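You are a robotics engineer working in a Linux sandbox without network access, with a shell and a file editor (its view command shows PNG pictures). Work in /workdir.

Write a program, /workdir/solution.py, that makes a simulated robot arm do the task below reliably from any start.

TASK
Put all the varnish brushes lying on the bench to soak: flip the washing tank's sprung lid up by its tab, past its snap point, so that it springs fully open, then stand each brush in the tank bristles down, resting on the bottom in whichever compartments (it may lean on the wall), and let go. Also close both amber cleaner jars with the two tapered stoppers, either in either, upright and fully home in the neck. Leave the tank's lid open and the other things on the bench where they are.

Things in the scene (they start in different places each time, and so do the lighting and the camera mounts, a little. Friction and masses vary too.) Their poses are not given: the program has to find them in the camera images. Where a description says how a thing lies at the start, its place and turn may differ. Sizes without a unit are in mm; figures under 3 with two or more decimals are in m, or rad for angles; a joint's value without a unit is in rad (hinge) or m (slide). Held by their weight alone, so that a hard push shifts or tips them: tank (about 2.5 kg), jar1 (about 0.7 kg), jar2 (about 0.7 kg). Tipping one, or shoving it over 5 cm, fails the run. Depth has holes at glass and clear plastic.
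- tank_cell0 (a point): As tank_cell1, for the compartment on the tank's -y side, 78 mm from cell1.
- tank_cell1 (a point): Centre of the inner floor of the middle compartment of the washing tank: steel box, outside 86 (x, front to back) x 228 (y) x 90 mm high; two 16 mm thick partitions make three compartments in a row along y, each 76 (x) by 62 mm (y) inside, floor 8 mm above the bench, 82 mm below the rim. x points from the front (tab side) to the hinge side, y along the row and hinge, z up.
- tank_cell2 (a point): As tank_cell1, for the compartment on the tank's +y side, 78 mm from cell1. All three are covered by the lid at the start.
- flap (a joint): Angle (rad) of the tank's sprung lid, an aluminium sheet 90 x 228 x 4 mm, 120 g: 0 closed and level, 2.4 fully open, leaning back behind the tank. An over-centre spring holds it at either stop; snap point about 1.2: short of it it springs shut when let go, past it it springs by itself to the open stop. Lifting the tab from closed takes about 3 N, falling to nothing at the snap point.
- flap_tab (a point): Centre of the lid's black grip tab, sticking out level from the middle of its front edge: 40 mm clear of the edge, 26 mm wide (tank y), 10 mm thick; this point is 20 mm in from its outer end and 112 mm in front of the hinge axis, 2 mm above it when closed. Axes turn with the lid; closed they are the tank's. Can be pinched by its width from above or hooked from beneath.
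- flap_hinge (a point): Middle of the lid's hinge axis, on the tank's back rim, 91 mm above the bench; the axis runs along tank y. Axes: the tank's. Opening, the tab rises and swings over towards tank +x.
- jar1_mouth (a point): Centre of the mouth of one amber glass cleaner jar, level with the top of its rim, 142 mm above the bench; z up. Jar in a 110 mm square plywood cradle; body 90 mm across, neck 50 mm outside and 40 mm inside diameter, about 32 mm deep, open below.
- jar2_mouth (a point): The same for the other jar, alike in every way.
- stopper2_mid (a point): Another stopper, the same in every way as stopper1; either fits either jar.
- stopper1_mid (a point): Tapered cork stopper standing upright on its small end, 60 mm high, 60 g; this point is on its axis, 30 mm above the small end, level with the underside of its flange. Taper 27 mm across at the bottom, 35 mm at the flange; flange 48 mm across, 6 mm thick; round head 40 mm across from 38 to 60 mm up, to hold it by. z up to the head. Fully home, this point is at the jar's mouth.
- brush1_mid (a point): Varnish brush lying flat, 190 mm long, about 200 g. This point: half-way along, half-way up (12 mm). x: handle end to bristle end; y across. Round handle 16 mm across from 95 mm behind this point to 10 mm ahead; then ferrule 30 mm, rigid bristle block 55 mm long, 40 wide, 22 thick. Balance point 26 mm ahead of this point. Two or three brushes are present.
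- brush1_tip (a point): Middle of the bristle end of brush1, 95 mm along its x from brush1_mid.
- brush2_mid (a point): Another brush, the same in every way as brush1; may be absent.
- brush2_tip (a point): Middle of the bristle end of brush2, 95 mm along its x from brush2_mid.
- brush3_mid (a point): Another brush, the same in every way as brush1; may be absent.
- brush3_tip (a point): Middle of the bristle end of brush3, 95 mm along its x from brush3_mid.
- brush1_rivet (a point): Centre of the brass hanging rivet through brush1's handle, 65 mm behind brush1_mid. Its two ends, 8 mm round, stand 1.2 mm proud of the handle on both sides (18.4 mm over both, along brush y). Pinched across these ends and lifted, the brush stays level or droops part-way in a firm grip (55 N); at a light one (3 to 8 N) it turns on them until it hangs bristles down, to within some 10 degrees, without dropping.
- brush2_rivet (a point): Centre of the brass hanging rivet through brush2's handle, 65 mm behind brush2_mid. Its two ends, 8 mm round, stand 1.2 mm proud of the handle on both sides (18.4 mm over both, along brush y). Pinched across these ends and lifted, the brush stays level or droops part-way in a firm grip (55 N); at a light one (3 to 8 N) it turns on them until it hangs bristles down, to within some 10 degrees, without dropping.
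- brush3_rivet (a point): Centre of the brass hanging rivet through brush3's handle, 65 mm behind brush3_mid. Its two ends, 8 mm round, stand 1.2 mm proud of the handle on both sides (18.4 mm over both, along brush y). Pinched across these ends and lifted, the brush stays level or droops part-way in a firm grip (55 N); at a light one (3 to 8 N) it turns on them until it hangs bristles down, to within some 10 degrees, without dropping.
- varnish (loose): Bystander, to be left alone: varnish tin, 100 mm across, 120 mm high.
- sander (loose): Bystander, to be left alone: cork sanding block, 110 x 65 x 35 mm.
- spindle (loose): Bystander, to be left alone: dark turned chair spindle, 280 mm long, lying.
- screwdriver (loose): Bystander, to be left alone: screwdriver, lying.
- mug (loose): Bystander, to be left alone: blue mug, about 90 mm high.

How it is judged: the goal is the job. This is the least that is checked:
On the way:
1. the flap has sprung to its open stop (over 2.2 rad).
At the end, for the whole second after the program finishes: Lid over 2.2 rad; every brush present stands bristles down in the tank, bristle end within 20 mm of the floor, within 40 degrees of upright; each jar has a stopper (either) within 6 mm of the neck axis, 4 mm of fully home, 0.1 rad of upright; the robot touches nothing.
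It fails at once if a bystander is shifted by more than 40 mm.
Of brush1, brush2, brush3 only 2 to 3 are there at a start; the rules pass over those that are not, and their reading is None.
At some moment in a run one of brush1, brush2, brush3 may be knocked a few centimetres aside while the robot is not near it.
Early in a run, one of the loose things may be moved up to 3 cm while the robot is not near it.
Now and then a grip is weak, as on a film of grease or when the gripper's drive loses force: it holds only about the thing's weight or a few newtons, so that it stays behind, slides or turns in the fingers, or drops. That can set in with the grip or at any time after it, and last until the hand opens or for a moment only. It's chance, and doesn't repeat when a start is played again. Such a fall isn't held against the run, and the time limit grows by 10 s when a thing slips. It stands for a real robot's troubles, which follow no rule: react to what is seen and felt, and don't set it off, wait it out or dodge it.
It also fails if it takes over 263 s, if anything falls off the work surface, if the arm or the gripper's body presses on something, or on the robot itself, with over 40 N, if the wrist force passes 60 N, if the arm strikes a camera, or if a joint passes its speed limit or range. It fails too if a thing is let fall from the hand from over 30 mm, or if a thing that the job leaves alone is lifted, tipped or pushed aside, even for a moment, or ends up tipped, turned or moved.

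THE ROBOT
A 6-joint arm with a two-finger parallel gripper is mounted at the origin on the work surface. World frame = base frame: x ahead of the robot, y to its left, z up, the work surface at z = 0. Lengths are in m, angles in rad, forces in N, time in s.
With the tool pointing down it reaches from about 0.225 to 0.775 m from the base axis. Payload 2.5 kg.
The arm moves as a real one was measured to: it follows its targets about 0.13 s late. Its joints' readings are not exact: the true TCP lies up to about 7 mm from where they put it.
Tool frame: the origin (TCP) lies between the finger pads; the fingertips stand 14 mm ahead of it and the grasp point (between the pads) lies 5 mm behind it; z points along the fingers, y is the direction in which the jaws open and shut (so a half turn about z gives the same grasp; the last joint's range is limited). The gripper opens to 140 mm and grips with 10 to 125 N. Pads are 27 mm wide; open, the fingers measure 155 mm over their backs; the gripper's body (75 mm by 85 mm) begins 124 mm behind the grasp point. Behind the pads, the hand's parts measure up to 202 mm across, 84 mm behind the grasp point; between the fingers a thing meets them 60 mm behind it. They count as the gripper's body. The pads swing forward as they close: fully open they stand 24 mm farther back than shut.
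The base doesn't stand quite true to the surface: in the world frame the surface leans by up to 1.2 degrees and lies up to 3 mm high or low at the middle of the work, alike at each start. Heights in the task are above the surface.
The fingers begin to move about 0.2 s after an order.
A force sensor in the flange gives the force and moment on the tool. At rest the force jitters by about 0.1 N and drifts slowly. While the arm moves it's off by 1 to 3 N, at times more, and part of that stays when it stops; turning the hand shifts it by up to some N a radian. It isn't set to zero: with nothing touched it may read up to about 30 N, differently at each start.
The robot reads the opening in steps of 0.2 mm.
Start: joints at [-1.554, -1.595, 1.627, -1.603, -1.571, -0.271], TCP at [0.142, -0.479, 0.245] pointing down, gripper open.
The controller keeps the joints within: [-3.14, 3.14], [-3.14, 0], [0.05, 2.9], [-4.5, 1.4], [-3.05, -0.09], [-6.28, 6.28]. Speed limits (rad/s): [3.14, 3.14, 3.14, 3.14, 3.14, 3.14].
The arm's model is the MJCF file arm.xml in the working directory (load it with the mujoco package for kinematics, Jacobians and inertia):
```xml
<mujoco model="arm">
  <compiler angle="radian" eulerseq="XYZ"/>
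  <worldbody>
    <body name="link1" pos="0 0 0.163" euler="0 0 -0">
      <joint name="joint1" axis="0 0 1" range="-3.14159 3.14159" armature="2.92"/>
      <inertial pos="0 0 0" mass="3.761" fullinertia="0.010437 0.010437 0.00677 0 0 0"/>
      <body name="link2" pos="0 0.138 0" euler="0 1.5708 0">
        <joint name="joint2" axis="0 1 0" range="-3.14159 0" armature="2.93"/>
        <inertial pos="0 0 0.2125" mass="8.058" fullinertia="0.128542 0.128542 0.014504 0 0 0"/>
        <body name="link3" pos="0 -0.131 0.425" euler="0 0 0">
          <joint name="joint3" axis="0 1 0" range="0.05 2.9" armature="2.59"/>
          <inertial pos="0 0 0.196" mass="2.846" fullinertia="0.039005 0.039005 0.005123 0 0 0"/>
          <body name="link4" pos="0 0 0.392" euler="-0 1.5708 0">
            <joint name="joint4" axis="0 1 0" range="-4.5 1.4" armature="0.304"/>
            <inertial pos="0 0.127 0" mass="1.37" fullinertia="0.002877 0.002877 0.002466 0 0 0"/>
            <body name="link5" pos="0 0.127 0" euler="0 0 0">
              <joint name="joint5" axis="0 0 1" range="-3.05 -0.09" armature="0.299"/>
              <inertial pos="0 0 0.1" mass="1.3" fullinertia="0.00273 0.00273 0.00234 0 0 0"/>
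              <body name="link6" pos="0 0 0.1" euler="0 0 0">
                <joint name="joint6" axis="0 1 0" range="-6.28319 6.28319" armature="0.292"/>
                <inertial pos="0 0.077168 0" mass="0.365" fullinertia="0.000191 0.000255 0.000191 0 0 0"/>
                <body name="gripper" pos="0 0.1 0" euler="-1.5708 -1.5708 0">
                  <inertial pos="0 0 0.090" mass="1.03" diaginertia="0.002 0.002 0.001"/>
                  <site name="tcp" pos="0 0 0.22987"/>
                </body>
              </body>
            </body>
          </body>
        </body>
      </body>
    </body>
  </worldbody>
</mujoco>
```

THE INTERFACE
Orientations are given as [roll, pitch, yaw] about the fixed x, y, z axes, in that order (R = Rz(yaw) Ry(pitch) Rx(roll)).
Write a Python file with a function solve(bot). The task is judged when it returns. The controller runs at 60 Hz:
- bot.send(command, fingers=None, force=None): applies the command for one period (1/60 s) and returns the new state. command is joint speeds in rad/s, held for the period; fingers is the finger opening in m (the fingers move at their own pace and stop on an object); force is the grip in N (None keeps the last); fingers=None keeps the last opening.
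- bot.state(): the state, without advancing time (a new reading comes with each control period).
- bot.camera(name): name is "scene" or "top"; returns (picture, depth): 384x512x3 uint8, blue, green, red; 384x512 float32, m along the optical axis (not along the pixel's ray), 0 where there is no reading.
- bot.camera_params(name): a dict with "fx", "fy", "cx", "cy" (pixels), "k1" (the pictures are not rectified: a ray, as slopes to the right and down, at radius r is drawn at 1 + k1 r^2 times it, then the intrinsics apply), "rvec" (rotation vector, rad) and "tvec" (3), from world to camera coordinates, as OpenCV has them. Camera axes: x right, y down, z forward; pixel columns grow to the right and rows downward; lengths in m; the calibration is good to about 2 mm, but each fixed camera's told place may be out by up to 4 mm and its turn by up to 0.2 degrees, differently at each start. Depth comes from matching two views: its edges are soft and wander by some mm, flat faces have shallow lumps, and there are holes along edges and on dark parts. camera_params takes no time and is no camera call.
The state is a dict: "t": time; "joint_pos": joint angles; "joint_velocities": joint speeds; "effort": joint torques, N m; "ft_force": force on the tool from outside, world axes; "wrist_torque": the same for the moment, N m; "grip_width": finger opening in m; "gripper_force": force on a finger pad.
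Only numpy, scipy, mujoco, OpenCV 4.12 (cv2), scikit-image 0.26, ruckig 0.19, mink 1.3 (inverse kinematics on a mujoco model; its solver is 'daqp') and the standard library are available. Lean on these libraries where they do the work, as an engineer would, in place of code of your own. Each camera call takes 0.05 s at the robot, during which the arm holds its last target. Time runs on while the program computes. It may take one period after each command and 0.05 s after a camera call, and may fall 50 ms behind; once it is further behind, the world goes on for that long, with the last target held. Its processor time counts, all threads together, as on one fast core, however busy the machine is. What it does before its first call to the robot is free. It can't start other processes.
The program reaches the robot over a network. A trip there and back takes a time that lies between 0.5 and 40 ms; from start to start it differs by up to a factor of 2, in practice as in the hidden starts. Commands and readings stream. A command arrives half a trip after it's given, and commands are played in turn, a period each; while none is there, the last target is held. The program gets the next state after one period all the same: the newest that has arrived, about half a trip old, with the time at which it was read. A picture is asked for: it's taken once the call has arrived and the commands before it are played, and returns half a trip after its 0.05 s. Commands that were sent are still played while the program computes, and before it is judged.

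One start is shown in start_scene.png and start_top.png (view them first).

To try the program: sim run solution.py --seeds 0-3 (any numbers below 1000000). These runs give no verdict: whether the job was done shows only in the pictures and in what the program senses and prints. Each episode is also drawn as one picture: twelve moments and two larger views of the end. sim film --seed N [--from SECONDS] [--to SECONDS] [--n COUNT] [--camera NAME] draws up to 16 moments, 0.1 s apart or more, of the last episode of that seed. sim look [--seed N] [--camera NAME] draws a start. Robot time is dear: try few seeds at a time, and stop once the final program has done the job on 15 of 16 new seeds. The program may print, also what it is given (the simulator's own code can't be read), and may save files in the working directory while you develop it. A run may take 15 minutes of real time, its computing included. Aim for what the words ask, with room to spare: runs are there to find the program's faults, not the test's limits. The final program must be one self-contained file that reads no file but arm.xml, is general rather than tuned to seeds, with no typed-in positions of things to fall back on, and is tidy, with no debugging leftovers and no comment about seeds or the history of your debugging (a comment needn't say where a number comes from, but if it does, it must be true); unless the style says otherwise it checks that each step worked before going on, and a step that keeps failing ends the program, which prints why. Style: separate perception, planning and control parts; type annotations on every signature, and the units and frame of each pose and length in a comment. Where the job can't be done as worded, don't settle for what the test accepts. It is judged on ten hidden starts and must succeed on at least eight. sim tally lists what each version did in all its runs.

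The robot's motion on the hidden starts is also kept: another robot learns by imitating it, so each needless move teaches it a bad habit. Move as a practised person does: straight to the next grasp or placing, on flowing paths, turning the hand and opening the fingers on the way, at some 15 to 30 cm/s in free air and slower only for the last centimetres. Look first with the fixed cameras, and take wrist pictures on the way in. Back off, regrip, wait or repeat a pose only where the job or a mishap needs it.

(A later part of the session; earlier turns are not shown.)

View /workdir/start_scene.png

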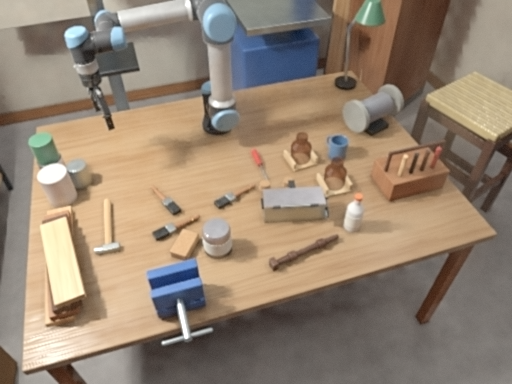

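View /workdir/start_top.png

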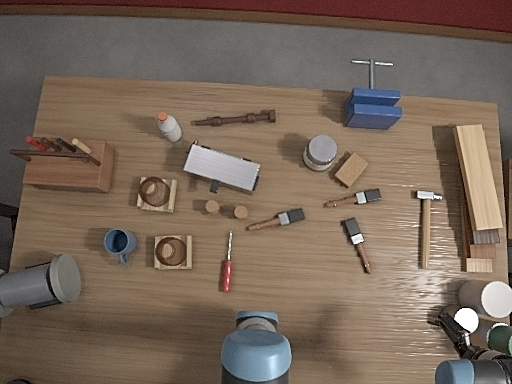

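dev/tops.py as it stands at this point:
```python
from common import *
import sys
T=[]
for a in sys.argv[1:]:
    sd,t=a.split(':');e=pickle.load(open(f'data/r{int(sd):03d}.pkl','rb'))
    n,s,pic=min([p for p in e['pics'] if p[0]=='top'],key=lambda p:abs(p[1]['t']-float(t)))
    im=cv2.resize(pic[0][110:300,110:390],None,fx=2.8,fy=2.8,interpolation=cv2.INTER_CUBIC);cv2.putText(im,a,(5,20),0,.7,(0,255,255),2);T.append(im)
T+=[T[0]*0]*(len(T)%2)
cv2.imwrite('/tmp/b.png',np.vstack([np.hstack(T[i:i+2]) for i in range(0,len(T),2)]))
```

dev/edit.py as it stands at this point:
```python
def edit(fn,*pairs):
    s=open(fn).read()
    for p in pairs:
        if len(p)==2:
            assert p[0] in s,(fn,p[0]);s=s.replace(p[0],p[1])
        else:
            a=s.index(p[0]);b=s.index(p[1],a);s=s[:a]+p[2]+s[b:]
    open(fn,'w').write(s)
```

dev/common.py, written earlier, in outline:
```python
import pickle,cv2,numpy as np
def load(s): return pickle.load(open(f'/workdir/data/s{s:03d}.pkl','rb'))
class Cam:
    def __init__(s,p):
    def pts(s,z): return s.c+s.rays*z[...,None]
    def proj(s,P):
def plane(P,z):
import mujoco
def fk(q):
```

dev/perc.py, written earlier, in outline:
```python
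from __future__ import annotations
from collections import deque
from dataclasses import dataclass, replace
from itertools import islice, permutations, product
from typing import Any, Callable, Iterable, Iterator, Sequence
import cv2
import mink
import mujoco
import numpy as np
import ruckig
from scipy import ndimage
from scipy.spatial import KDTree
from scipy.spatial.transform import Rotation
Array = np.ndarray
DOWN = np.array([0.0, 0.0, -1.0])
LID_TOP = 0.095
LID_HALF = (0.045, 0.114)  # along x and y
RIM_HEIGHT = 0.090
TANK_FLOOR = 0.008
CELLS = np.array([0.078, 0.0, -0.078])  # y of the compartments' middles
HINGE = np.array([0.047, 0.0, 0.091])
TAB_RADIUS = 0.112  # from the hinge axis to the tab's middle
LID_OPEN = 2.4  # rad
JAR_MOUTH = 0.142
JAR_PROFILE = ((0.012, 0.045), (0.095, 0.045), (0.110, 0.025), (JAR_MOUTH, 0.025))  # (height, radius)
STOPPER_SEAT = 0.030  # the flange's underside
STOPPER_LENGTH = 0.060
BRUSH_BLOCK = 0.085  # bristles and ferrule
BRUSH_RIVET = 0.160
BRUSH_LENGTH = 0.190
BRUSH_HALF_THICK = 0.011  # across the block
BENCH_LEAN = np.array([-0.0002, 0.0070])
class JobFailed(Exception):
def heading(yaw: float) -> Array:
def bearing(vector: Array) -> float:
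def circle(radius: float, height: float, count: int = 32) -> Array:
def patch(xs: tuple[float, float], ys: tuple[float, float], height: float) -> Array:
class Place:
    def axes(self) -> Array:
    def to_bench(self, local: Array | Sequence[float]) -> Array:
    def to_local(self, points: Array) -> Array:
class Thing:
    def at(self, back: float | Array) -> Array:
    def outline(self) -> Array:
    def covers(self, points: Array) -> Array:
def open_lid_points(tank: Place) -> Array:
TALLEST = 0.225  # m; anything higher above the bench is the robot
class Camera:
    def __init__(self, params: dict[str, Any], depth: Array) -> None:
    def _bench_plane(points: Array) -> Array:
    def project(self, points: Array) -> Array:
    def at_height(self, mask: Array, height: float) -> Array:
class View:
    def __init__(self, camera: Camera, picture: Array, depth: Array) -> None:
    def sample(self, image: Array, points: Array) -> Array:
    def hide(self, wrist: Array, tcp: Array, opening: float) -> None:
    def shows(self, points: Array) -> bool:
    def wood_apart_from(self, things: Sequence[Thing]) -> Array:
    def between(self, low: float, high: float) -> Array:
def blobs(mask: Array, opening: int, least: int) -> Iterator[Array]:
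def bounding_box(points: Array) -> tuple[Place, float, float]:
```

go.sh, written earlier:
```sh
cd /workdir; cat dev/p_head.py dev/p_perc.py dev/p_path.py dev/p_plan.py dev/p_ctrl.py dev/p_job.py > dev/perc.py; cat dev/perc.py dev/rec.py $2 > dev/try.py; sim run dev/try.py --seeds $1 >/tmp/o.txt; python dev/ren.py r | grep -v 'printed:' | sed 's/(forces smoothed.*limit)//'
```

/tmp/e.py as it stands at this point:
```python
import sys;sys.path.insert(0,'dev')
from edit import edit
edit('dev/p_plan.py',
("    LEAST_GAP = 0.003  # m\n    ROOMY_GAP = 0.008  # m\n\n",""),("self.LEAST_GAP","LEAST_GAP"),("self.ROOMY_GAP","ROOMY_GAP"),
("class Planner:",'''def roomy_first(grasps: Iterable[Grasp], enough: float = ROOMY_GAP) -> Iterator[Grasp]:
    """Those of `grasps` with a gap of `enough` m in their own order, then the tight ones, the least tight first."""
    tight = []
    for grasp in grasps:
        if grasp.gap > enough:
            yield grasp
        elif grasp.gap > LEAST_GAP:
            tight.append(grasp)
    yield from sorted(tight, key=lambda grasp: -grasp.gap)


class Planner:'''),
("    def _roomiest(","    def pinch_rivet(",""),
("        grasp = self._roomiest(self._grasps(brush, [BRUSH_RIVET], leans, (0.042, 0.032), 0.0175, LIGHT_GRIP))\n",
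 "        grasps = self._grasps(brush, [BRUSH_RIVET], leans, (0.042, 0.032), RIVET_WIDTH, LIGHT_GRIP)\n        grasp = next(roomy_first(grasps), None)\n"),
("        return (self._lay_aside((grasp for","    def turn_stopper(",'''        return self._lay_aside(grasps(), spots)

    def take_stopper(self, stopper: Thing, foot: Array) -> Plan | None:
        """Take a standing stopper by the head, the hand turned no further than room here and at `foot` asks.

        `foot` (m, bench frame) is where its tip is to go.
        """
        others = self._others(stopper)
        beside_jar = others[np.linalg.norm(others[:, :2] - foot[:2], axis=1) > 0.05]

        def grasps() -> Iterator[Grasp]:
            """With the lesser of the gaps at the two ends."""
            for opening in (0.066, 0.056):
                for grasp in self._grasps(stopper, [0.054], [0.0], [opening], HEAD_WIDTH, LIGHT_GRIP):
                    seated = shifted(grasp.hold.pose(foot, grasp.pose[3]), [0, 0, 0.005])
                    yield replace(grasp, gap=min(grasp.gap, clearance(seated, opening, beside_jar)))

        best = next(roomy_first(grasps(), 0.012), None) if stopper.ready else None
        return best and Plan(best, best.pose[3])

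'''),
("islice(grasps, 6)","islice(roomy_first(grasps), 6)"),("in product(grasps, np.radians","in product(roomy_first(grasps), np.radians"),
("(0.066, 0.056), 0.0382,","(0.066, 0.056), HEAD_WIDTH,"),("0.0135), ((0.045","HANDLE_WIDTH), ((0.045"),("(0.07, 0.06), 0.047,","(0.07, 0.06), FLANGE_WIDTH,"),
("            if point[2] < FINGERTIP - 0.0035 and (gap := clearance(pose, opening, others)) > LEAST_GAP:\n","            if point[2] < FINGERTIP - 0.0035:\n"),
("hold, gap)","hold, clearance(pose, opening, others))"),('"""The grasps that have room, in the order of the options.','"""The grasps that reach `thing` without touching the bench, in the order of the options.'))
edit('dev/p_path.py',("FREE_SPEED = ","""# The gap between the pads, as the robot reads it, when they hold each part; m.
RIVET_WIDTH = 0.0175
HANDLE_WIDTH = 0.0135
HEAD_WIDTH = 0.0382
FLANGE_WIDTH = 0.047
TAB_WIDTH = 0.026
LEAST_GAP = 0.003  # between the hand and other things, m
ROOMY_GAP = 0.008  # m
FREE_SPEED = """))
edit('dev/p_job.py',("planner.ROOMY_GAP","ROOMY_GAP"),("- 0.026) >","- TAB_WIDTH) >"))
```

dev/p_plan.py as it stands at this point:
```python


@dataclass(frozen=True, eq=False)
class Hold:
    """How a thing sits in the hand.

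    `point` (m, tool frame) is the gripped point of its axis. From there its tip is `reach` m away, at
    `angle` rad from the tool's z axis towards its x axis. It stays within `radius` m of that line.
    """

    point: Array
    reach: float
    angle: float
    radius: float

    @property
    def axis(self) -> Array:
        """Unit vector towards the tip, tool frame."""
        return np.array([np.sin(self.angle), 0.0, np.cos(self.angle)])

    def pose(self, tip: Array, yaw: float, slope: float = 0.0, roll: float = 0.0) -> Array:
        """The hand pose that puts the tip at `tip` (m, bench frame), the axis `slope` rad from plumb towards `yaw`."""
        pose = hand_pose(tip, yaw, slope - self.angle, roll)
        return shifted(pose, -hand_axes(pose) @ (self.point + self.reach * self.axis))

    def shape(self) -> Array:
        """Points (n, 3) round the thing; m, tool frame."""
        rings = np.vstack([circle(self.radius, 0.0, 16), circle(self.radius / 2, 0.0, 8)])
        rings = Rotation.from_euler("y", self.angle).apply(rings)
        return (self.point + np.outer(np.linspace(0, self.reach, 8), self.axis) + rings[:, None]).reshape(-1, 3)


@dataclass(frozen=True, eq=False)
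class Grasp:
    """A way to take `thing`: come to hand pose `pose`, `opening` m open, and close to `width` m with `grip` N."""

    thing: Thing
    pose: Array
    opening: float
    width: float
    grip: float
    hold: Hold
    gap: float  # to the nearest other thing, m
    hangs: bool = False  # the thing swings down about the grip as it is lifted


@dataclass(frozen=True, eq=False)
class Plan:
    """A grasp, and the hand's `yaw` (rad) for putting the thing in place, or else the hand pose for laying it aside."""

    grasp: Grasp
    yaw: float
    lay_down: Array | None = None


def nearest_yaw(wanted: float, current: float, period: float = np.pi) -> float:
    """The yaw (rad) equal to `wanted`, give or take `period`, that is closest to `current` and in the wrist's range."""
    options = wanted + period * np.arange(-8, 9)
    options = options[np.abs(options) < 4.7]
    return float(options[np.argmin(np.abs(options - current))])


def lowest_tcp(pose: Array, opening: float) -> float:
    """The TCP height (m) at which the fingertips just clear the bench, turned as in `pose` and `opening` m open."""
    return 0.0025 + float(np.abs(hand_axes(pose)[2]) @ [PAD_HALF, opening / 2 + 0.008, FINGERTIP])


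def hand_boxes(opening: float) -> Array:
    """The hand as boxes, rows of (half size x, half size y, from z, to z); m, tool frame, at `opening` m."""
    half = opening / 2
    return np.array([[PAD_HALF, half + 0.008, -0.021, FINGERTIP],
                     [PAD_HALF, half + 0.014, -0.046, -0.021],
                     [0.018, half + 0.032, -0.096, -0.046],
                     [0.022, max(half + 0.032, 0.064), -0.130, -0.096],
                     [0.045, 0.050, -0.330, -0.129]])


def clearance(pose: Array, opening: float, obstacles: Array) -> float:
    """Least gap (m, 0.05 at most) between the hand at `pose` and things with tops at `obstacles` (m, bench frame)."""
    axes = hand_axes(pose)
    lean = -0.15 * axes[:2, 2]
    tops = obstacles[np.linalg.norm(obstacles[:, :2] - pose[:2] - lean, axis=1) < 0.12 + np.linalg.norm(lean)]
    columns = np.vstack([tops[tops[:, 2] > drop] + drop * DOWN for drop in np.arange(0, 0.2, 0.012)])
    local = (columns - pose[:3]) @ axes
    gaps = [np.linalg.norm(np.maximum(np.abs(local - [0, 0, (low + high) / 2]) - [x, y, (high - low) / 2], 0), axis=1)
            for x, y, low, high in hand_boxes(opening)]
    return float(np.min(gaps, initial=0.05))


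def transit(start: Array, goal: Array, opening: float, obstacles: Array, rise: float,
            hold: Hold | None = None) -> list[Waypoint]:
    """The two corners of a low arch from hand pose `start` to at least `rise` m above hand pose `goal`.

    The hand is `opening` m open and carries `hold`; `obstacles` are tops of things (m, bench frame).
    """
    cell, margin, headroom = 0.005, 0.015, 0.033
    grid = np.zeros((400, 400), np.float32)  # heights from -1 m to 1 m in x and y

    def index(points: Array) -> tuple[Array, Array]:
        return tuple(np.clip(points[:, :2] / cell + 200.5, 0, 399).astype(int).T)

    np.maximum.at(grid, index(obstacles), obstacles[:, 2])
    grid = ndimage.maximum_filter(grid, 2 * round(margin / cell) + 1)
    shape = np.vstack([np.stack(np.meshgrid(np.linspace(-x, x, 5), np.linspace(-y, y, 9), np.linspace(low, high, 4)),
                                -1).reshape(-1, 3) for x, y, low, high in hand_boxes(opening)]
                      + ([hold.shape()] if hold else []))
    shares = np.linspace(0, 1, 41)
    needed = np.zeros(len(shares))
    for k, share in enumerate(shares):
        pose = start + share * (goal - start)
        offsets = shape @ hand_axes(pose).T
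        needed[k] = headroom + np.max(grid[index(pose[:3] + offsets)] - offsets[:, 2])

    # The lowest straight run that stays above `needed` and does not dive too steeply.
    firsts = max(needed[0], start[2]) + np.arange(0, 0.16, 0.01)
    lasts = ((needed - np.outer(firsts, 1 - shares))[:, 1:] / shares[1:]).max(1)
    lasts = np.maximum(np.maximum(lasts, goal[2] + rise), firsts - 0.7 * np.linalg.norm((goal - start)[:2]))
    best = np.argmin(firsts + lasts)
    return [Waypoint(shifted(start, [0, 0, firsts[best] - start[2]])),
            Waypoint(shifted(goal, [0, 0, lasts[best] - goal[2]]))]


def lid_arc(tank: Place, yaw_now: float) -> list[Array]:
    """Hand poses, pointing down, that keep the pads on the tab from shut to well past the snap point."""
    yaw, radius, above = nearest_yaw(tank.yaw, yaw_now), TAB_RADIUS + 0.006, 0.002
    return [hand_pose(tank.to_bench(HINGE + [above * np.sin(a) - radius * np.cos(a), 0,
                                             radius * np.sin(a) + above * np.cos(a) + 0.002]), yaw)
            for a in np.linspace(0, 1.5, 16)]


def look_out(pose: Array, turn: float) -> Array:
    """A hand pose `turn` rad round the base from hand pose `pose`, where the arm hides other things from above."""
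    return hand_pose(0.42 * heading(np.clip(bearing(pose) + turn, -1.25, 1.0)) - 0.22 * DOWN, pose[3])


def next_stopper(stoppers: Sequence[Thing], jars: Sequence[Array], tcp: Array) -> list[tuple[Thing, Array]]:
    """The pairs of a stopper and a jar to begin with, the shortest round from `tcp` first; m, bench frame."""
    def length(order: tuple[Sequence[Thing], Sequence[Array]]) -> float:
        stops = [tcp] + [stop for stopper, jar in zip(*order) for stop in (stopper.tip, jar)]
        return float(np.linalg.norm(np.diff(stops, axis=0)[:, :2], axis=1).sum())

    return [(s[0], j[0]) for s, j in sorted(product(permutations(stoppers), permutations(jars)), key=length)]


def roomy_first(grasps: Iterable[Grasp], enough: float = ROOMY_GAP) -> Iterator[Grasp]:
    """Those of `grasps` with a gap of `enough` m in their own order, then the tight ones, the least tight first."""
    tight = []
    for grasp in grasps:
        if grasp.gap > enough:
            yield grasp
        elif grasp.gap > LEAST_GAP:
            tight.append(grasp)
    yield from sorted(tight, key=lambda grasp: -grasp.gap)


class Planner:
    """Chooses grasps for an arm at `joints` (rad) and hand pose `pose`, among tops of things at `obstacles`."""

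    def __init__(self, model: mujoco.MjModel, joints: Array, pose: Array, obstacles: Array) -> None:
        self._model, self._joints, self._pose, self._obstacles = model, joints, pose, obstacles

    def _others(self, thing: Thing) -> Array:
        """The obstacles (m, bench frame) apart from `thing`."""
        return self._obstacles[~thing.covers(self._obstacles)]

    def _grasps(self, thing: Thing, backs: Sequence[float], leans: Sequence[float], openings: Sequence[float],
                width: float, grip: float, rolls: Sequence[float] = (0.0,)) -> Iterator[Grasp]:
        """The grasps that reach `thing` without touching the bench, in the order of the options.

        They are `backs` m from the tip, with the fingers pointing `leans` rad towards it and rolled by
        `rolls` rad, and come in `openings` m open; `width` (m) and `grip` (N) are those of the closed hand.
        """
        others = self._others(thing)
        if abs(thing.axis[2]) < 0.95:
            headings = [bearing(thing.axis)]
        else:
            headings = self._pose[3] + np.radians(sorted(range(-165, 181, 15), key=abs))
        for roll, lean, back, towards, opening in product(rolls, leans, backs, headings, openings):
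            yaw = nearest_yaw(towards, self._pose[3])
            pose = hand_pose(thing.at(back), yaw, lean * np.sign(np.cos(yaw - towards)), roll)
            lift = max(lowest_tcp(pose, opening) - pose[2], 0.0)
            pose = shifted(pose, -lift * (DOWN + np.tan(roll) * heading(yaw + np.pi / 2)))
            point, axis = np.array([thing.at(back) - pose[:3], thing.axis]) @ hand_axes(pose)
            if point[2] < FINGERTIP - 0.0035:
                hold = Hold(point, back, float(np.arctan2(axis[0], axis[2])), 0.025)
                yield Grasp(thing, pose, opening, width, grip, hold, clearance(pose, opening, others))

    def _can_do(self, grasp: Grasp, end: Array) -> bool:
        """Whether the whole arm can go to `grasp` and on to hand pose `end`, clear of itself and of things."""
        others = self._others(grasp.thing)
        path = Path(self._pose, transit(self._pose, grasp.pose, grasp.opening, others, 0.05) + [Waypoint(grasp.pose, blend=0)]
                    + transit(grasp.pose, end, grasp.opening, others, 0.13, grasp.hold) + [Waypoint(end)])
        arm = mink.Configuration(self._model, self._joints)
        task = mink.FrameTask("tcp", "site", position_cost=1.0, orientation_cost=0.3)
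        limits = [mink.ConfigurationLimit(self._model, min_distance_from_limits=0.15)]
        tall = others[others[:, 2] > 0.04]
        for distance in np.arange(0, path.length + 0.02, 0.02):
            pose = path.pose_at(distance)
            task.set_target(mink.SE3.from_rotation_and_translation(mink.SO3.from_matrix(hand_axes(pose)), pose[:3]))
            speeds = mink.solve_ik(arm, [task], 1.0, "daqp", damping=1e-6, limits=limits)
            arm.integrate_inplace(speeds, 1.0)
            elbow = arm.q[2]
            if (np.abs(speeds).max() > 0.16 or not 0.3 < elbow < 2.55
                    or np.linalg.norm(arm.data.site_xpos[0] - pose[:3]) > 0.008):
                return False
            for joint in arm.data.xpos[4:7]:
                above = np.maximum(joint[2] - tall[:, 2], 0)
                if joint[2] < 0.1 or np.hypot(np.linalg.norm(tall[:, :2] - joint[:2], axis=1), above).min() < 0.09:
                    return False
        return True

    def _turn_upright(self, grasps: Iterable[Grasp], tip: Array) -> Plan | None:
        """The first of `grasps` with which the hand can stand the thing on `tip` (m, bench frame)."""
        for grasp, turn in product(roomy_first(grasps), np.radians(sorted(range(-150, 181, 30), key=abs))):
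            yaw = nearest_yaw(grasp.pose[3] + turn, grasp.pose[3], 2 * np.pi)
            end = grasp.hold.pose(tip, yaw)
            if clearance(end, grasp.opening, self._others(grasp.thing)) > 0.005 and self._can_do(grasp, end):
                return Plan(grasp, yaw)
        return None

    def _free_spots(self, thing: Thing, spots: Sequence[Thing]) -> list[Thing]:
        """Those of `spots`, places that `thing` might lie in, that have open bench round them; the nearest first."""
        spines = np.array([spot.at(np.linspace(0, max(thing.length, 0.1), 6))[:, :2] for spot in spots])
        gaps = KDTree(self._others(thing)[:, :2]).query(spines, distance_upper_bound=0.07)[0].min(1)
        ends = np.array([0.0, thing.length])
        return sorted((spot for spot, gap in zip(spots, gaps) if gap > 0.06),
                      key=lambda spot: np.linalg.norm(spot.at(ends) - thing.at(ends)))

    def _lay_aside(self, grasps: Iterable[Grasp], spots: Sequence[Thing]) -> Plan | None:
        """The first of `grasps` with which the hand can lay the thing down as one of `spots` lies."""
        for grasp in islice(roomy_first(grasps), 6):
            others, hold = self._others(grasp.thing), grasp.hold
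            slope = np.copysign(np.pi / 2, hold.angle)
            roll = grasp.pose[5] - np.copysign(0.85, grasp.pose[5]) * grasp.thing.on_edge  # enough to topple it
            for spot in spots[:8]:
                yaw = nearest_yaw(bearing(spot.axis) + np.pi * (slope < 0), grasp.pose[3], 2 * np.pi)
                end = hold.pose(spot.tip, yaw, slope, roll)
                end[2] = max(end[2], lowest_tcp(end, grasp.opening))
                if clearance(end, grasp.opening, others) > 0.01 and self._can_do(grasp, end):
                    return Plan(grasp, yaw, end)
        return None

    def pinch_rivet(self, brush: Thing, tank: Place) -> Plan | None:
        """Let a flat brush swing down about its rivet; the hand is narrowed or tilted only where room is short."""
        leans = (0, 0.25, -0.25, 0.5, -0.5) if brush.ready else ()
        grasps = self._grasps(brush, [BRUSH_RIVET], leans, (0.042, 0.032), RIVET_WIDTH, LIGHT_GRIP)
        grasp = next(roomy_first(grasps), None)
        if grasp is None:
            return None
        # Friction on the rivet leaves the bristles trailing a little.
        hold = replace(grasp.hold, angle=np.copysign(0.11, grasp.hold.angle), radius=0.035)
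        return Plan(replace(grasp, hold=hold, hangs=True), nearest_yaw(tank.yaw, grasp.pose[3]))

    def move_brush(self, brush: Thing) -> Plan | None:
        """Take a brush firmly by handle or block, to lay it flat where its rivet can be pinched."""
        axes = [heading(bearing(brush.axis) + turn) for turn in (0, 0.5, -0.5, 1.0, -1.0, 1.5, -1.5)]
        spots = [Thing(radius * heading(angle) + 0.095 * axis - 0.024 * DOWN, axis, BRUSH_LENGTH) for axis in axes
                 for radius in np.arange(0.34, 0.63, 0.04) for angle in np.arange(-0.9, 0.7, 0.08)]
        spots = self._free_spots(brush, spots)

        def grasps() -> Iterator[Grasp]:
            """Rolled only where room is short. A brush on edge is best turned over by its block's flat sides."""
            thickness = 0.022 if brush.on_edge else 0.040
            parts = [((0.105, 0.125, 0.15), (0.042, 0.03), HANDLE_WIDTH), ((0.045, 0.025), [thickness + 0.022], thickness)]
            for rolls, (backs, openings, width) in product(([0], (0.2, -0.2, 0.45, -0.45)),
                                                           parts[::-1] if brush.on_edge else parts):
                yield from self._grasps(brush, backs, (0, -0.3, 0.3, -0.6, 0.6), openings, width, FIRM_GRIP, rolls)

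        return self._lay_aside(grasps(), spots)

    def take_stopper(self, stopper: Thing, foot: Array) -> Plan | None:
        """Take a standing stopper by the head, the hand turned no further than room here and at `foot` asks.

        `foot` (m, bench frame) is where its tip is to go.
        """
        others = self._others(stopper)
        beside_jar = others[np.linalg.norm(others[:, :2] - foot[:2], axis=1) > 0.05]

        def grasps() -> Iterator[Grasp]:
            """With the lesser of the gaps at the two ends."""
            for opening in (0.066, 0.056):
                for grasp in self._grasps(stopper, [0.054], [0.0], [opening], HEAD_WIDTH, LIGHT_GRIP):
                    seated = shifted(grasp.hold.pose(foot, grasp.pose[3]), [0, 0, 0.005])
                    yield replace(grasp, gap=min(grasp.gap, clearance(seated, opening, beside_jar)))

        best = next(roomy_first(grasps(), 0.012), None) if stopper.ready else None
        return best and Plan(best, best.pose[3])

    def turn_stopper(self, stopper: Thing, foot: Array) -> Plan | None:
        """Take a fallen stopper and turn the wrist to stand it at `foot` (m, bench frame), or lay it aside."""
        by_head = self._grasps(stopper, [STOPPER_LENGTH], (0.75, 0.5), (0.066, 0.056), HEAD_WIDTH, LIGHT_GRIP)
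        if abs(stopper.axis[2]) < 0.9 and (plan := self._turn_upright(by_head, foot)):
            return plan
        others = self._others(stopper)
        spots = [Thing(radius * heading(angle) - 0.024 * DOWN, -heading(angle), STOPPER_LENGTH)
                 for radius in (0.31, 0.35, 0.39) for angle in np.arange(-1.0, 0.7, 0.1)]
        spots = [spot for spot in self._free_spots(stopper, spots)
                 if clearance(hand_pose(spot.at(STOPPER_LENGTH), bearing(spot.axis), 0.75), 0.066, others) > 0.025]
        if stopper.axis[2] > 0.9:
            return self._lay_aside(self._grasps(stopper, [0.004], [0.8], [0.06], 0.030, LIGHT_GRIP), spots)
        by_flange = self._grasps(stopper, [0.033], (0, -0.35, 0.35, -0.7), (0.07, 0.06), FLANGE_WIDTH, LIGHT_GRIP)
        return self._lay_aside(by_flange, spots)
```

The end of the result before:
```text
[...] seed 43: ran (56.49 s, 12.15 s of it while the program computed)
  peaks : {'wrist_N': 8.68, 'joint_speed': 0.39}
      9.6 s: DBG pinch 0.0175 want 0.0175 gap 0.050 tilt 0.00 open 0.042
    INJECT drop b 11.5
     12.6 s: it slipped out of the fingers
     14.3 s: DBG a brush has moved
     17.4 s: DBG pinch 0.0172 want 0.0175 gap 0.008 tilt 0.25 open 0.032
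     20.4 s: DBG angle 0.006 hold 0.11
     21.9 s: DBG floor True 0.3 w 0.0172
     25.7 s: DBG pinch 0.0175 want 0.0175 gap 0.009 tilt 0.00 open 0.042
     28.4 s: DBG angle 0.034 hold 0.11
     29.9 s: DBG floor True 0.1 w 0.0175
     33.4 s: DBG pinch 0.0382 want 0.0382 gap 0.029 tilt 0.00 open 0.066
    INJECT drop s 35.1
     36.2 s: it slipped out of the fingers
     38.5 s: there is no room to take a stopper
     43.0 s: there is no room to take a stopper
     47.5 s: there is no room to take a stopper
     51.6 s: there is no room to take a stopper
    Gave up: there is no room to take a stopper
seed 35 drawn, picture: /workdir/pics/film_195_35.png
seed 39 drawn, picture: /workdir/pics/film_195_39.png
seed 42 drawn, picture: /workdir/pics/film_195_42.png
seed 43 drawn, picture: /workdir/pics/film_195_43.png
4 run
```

```bash
cd /workdir && python dev/tops.py 43:38.5 42:55; python dev/rp.py 43 38.6 | grep -v '^ \[' | cut -c1-200
```

View /tmp/b.png

```text
Thing(tip=array([0.467, 0.109, 0.024]), axis=array([ 0.84 , -0.543,  0.   ]), length=0.06, ready=False, on_edge=False) [array([0.616, 0.368, 0.   ]), array([0.383, 0.366, 0.   ])]
[[-0.08   0.046  0.008]
[ 0.416  0.142  0.024 -0.574  0.75   0.   ] 0.0 Hold(point=array([0., 0., 0.]), reach=0.06, angle=0.8207963267948966, radius=0.025)
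   [(0.011, 0), (0.011, 0), (0.011, 0), (0.011, 0), (0.011, 0), (0.011, 0), (0.011, 0), (0.011, 0), (0.011, 0), (0.011, 0), (0.011, 0), (0.011, 0)]
   [(0.011, 0), (0.011, 0), (0.011, 0), (0.011, 0), (0.011, 0), (0.011, 0), (0.011, 0), (0.011, 0), (0.011, 0), (0.011, 0), (0.011, 0), (0.011, 0)]
[ 0.416  0.142  0.024 -0.574  0.75   0.   ] 0.0 Hold(point=array([0., 0., 0.]), reach=0.06, angle=0.8207963267948966, radius=0.025)
   [(0.011, 0), (0.011, 0), (0.011, 0), (0.011, 0), (0.011, 0), (0.011, 0), (0.011, 0), (0.011, 0), (0.011, 0), (0.011, 0), (0.011, 0), (0.011, 0)]
   [(0.011, 0), (0.011, 0), (0.011, 0), (0.011, 0), (0.011, 0), (0.011, 0), (0.011, 0), (0.011, 0), (0.011, 0), (0.011, 0), (0.011, 0), (0.011, 0)]
[ 0.416  0.142  0.024 -0.574  0.5    0.   ] 0.0 Hold(point=array([0., 0., 0.]), reach=0.06, angle=1.0707963267948968, radius=0.025)
   [(0.011, 0), (0.011, 1), (0.011, 0), (0.011, 1), (0.011, 0), (0.011, 0), (0.011, 0), (0.011, 1), (0.011, 0), (0.011, 1), (0.011, 1), (0.011, 1)]
   [(0.011, 1), (0.011, 1), (0.011, 1), (0.011, 1), (0.011, 0), (0.011, 0), (0.011, 0), (0.011, 0), (0.011, 1), (0.011, 1), (0.011, 1), (0.011, 0)]
[ 0.416  0.142  0.024 -0.574  0.5    0.   ] 0.0 Hold(point=array([0., 0., 0.]), reach=0.06, angle=1.0707963267948968, radius=0.025)
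   [(0.011, 0), (0.011, 1), (0.011, 0), (0.011, 1), (0.011, 0), (0.011, 0), (0.011, 0), (0.011, 1), (0.011, 0), (0.011, 1), (0.011, 1), (0.011, 1)]
   [(0.011, 1), (0.011, 1), (0.011, 1), (0.011, 1), (0.011, 0), (0.011, 0), (0.011, 0), (0.011, 0), (0.011, 1), (0.011, 1), (0.011, 1), (0.011, 0)]
Thing(tip=array([0.41 , 0.096, 0.024]), axis=array([ 0.804, -0.594,  0.   ]), length=0.06, ready=False, on_edge=False) [array([0.616, 0.368, 0.   ]), array([0.383, 0.366, 0.   ])]
[[ 0.012  0.053  0.037]
[ 0.362  0.131  0.024 -0.636  0.75   0.   ] 0.005821744117274371 Hold(point=array([0., 0., 0.]), reach=0.06, angle=0.8207963267948966, radius=0.025)
   [(0.011, 0), (0.011, 0), (0.011, 0), (0.011, 0), (0.011, 0), (0.011, 0), (0.011, 0), (0.011, 0), (0.011, 0), (0.011, 0), (0.011, 0), (0.011, 0)]
   [(0.011, 0), (0.011, 0), (0.011, 0), (0.011, 0), (0.011, 0), (0.011, 0), (0.011, 0), (0.011, 0), (0.011, 0), (0.011, 0), (0.011, 0), (0.011, 0)]
[ 0.362  0.131  0.024 -0.636  0.75   0.   ] 0.008242109875340584 Hold(point=array([0., 0., 0.]), reach=0.06, angle=0.8207963267948966, radius=0.025)
   [(0.011, 0), (0.011, 0), (0.011, 0), (0.011, 0), (0.011, 0), (0.011, 0), (0.011, 0), (0.011, 0), (0.011, 0), (0.011, 0), (0.011, 0), (0.011, 0)]
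   [(0.011, 0), (0.011, 0), (0.011, 0), (0.011, 0), (0.011, 0), (0.011, 0), (0.011, 0), (0.011, 0), (0.011, 0), (0.011, 0), (0.011, 0), (0.011, 0)]
[ 0.362  0.131  0.024 -0.636  0.5    0.   ] 0.007458569138158139 Hold(point=array([0., 0., 0.]), reach=0.06, angle=1.0707963267948966, radius=0.025)
   [(0.011, 0), (0.011, 0), (0.011, 0), (0.011, 0), (0.011, 0), (0.011, 0), (0.011, 0), (0.011, 0), (0.011, 0), (0.011, 0), (0.011, 0), (0.011, 0)]
   [(0.011, 0), (0.011, 0), (0.011, 0), (0.011, 0), (0.011, 0), (0.011, 0), (0.011, 0), (0.011, 0), (0.011, 0), (0.011, 0), (0.011, 0), (0.011, 0)]
[ 0.362  0.131  0.024 -0.636  0.5    0.   ] 0.01032921956192816 Hold(point=array([0., 0., 0.]), reach=0.06, angle=1.0707963267948966, radius=0.025)
   [(0.011, 0), (0.011, 0), (0.011, 0), (0.011, 0), (0.011, 0), (0.011, 0), (0.011, 0), (0.011, 0), (0.011, 0), (0.011, 0), (0.011, 0), (0.011, 0)]
   [(0.011, 0), (0.011, 0), (0.011, 0), (0.011, 0), (0.011, 0), (0.011, 0), (0.011, 0), (0.011, 0), (0.011, 0), (0.011, 0), (0.011, 0), (0.011, 0)]
```

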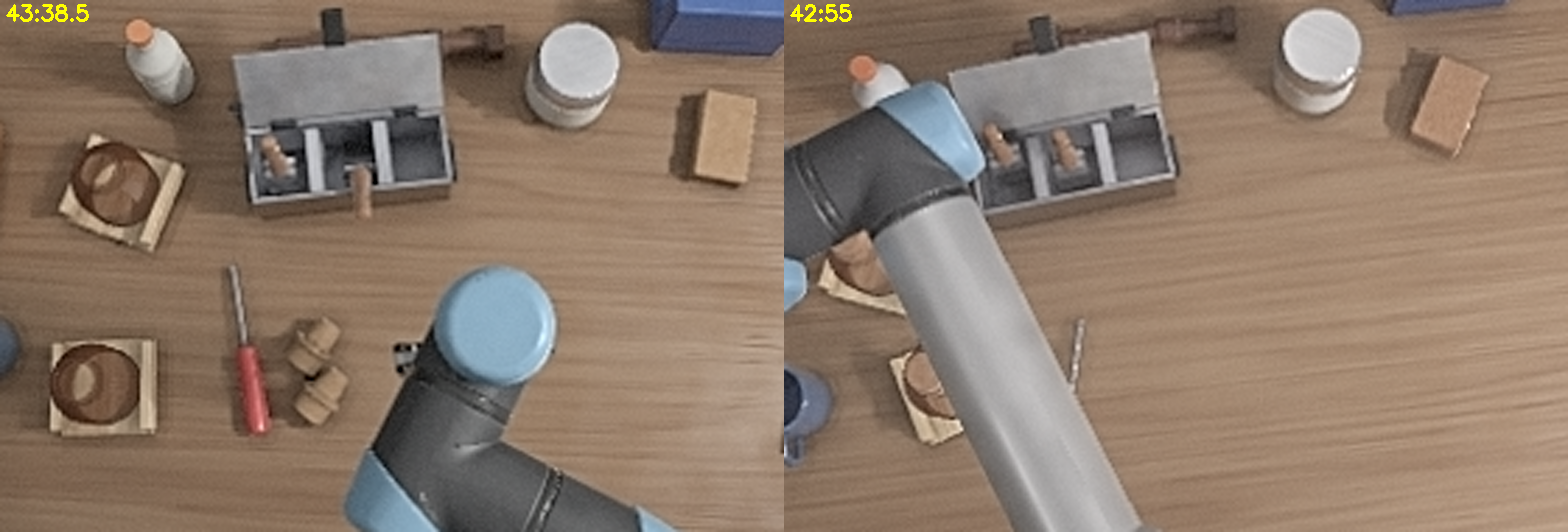

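```bash
cd /workdir && cat > /tmp/e.py <<'E'
import sys;sys.path.insert(0,'dev')
from edit import edit
s=open('dev/p_plan.py').read();a=s.index("        by_flange =")
s=s[:a]+'''        parts = ((0.033, FLANGE_WIDTH), (0.052, HEAD_WIDTH), (0.010, TAPER_WIDTH))
        grasps = (grasp for back, width in parts for grasp in self._grasps(
            stopper, [back], (0, -0.35, 0.35, -0.7), (width + 0.023, width + 0.014), width, LIGHT_GRIP))
        return self._lay_aside(grasps, spots)
'''
s=s.replace("[0.06], 0.030, LIGHT_GRIP","[0.06], TAPER_WIDTH, LIGHT_GRIP")
open('dev/p_plan.py','w').write(s)
edit('dev/p_path.py',("TAB_WIDTH","TAPER_WIDTH = 0.030\nTAB_WIDTH"),("# The gap between the pads, as the robot reads it, when they hold each part; m.","# The gap between the pads to expect when they hold each part; m."))
E
python /tmp/e.py; bash dev/go.sh 43 dev/inj_drop.py 2>&1 | cut -c1-200 | tail -22; cat dev/perc.py | grep -n "DBG" | cut -c1-130; awk 'length>120{print FILENAME":"FNR": "length}' dev/p_*.py; python -m pyflakes dev/perc.py 2>&1 | head
```

```text
    INJECT drop b 15.8
     16.6 s: the brush slid off its rivet
     17.5 s: DBG angle -0.037 hold 0.11
     18.6 s: DBG floor True 34.9 w 0.0139
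     18.9 s: DBG new stopper Thing(tip=array([ 0.52098478, -0.08951002,  0.        ]), axis=array([ 0.,  0., -1.]), length=0.06, ready=True, on_edge=False)
     18.9 s: DBG new stopper Thing(tip=array([ 0.20141288, -0.60186074,  0.        ]), axis=array([ 0.,  0., -1.]), length=0.06, ready=True, on_edge=False)
     22.5 s: DBG new stopper Thing(tip=array([0.42632841, 0.07917345, 0.        ]), axis=array([ 0.,  0., -1.]), length=0.06, ready=True, on_edge=False)
     22.8 s: DBG pinch 0.0175 want 0.0175 gap 0.050 tilt 0.00 open 0.042
     25.9 s: DBG angle 0.004 hold -0.11
     27.5 s: DBG floor True -1.0 w 0.0175
     27.7 s: DBG new stopper Thing(tip=array([ 0.21372458, -0.60584722,  0.        ]), axis=array([ 0.,  0., -1.]), length=0.06, ready=True, on_edge=False)
     30.7 s: DBG new stopper Thing(tip=array([ 0.52100583, -0.09011702,  0.        ]), axis=array([ 0.,  0., -1.]), length=0.06, ready=True, on_edge=False)
     31.1 s: DBG pinch 0.0382 want 0.0382 gap 0.031 tilt 0.00 open 0.066
    INJECT drop s 32.8
     33.6 s: it slipped out of the fingers
     35.1 s: DBG new stopper Thing(tip=array([ 0.5209083 , -0.08954738,  0.        ]), axis=array([ 0.,  0., -1.]), length=0.06, ready=True, on_edge=False)
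     37.7 s: DBG pinch 0.0382 want 0.0382 gap 0.050 tilt 0.00 open 0.066
     41.9 s: DBG home True -0.2 w 0.0382 gave [ 0.1 -0.1]
     42.8 s: done: lid open, 2 brushes in the tank, both jars closed
seed 43 drawn, picture: /workdir/pics/film_196_43.png
1 run

368:        if abs(base[0]) < 0.09 and abs(base[1]) < 0.16: DBG.append((cell, base.round(3), end.round(3), len(points)))  # DBG
448:        DBG.append(('lying', length, width, sorted([(round(merit(f) * 10), round(np.degrees(f.yaw))) for f in fits])[-5:]))  #
474:        DBG.append(('flat', *np.round([length * 1e3, width * 1e3, shine[best], ridge[best], np.percentile(heights[best], 35) *
510:    DBG.append(('stray', score.max(), joints.sum()))  # DBG
527:    DBG.append((slope, middle, rise))  # DBG
594:DBG = []  # DBG
1228:            self.say("DBG a brush has moved")
1238:                if np.linalg.norm(seen - self.jars[k]) > 0.001: self.say(f"DBG jar moved {((seen - self.jars[k]) * 1e3).round
1252:                self.say(f"DBG tank moved {((tank.pos - self.tank.pos) * 1e3).round(1)} {tank.yaw - self.tank.yaw:.3f}")
1255:        if standing != self.cell_used or not self.lid_open: self.say(f"DBG cells {standing} lid {self.lid_open}")
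1273:            self.say(f"DBG stray {stray}")
1286:        for s in seen:  # DBG
1287:            if all(np.linalg.norm(s.tip - o.tip) > 0.004 for o in self.stoppers): self.say(f"DBG new stopper {s}")
1371:        self.say(f"DBG pinch {width:.4f} want {grasp.width} gap {grasp.gap:.3f} tilt {grasp.pose[4]:.2f} open {grasp.opening}
1423:            self.say(f"DBG tank shift {((tank.pos - self.tank.pos) * 1e3).round(1)} {tank.yaw - self.tank.yaw:.3f}")
1499:            self.say(f"DBG angle {angle:.3f} hold {hold.angle:.2f}")
1507:            self.say(f"DBG floor {touched} {(arm.tcp[2] - floor) * 1e3:.1f} w {arm.width:.4f}")
1559:            self.say(f"DBG home {touched} {(arm.tcp[2] - home[2]) * 1e3:.1f} w {arm.width:.4f} gave {((arm.pose - above)[:2] 
dev/p_job.py:78: 131
dev/p_job.py:139: 125
dev/p_job.py:211: 127
dev/p_job.py:283: 123
dev/p_job.py:399: 143
dev/p_job.py:412: 126
dev/p_perc.py:118: 121
dev/p_perc.py:146: 122
dev/p_perc.py:205: 129
dev/p_perc.py:230: 123
dev/p_perc.py:288: 126
dev/p_perc.py:306: 121
dev/p_perc.py:310: 130
dev/p_perc.py:336: 165
dev/p_plan.py:191: 126
dev/p_plan.py:264: 123
```

```bash
cd /workdir && cat > dev/fs.py <<'E'
from common import *
import perc as S,glob
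np.set_printoptions(suppress=True,linewidth=200,precision=3)
R=[];T=[]
for fn in sorted(glob.glob('data/r0[0-9][0-9].pkl')):
    try: e=pickle.load(open(fn,'rb'))
    except Exception: continue
    cam=None
    for n,s,pic in e['pics']:
        if n!='top': continue
        cam=cam or S.Camera(e['P'][n],pic[1]);v=S.View(cam,*pic);p,r=fk(s['joint_pos']);v.hide(p-.33*r[:,2],p,s['grip_width'])
        St=[x for x in S.find_upright_stoppers(v) if v.shows(x.outline())]
        for x in St:
            top=v.sample(v.height,x.tip+np.vstack([S.circle(r_,.06,12) for r_ in(.004,.009)]));ar=v.sample(v.height,x.tip+S.circle(.034,.03));ring=v.sample(v.height,x.tip+S.circle(.03,.06))
            R.append((int(fn[6:9]),s['t'],*x.tip[:2],np.percentile(top,15),top.max(),np.percentile(ar,75),ring.max()))
            if not(.3<x.tip[0]<.68 and -.25<x.tip[1]<.33) and len(T)<8:
                im=pic[0].copy();c=cam.project(x.at(.06)).astype(int);cv2.circle(im,c.tolist(),12,(0,255,0),1);im=np.pad(im,((50,50),(50,50),(0,0)));T.append(cv2.resize(im[c[1]:c[1]+100,c[0]:c[0]+100],None,fx=3,fy=3))
R=np.array(R);ok=(R[:,2]>.3)&(R[:,2]<.68)&(R[:,3]>-.25)&(R[:,3]<.33);print(len(R));print(R[~ok]);print(np.percentile(R[ok],[0,1,50,99,100],axis=0))
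cv2.imwrite('/tmp/b.png',np.hstack(T))
E
python dev/fs.py
```

View /tmp/b.png

```text
610
[[ 1.    10.167  0.206 -0.6    0.053  0.073  0.063  0.101]
 [ 1.    26.767  0.203 -0.6    0.056  0.076  0.058  0.099]
 [12.    32.817  0.208 -0.604  0.057  0.079  0.063  0.098]
 [37.    25.35   0.211 -0.6    0.058  0.077  0.057  0.098]
 [37.    34.175  0.211 -0.6    0.057  0.075  0.053  0.098]
 [43.    13.7    0.211 -0.604  0.055  0.074  0.061  0.099]
 [43.    18.9    0.201 -0.602  0.057  0.077  0.061  0.1  ]
 [43.    27.792  0.214 -0.606  0.056  0.077  0.07   0.099]]
[[ 0.     0.05   0.362 -0.14   0.051  0.057 -0.     0.003]
 [ 0.     0.05   0.387 -0.131  0.054  0.058  0.     0.004]
 [27.    15.779  0.476  0.078  0.058  0.061  0.003  0.013]
 [82.94  58.442  0.583  0.257  0.062  0.065  0.016  0.042]
 [83.    64.442  0.584  0.258  0.063  0.067  0.02   0.071]]
```

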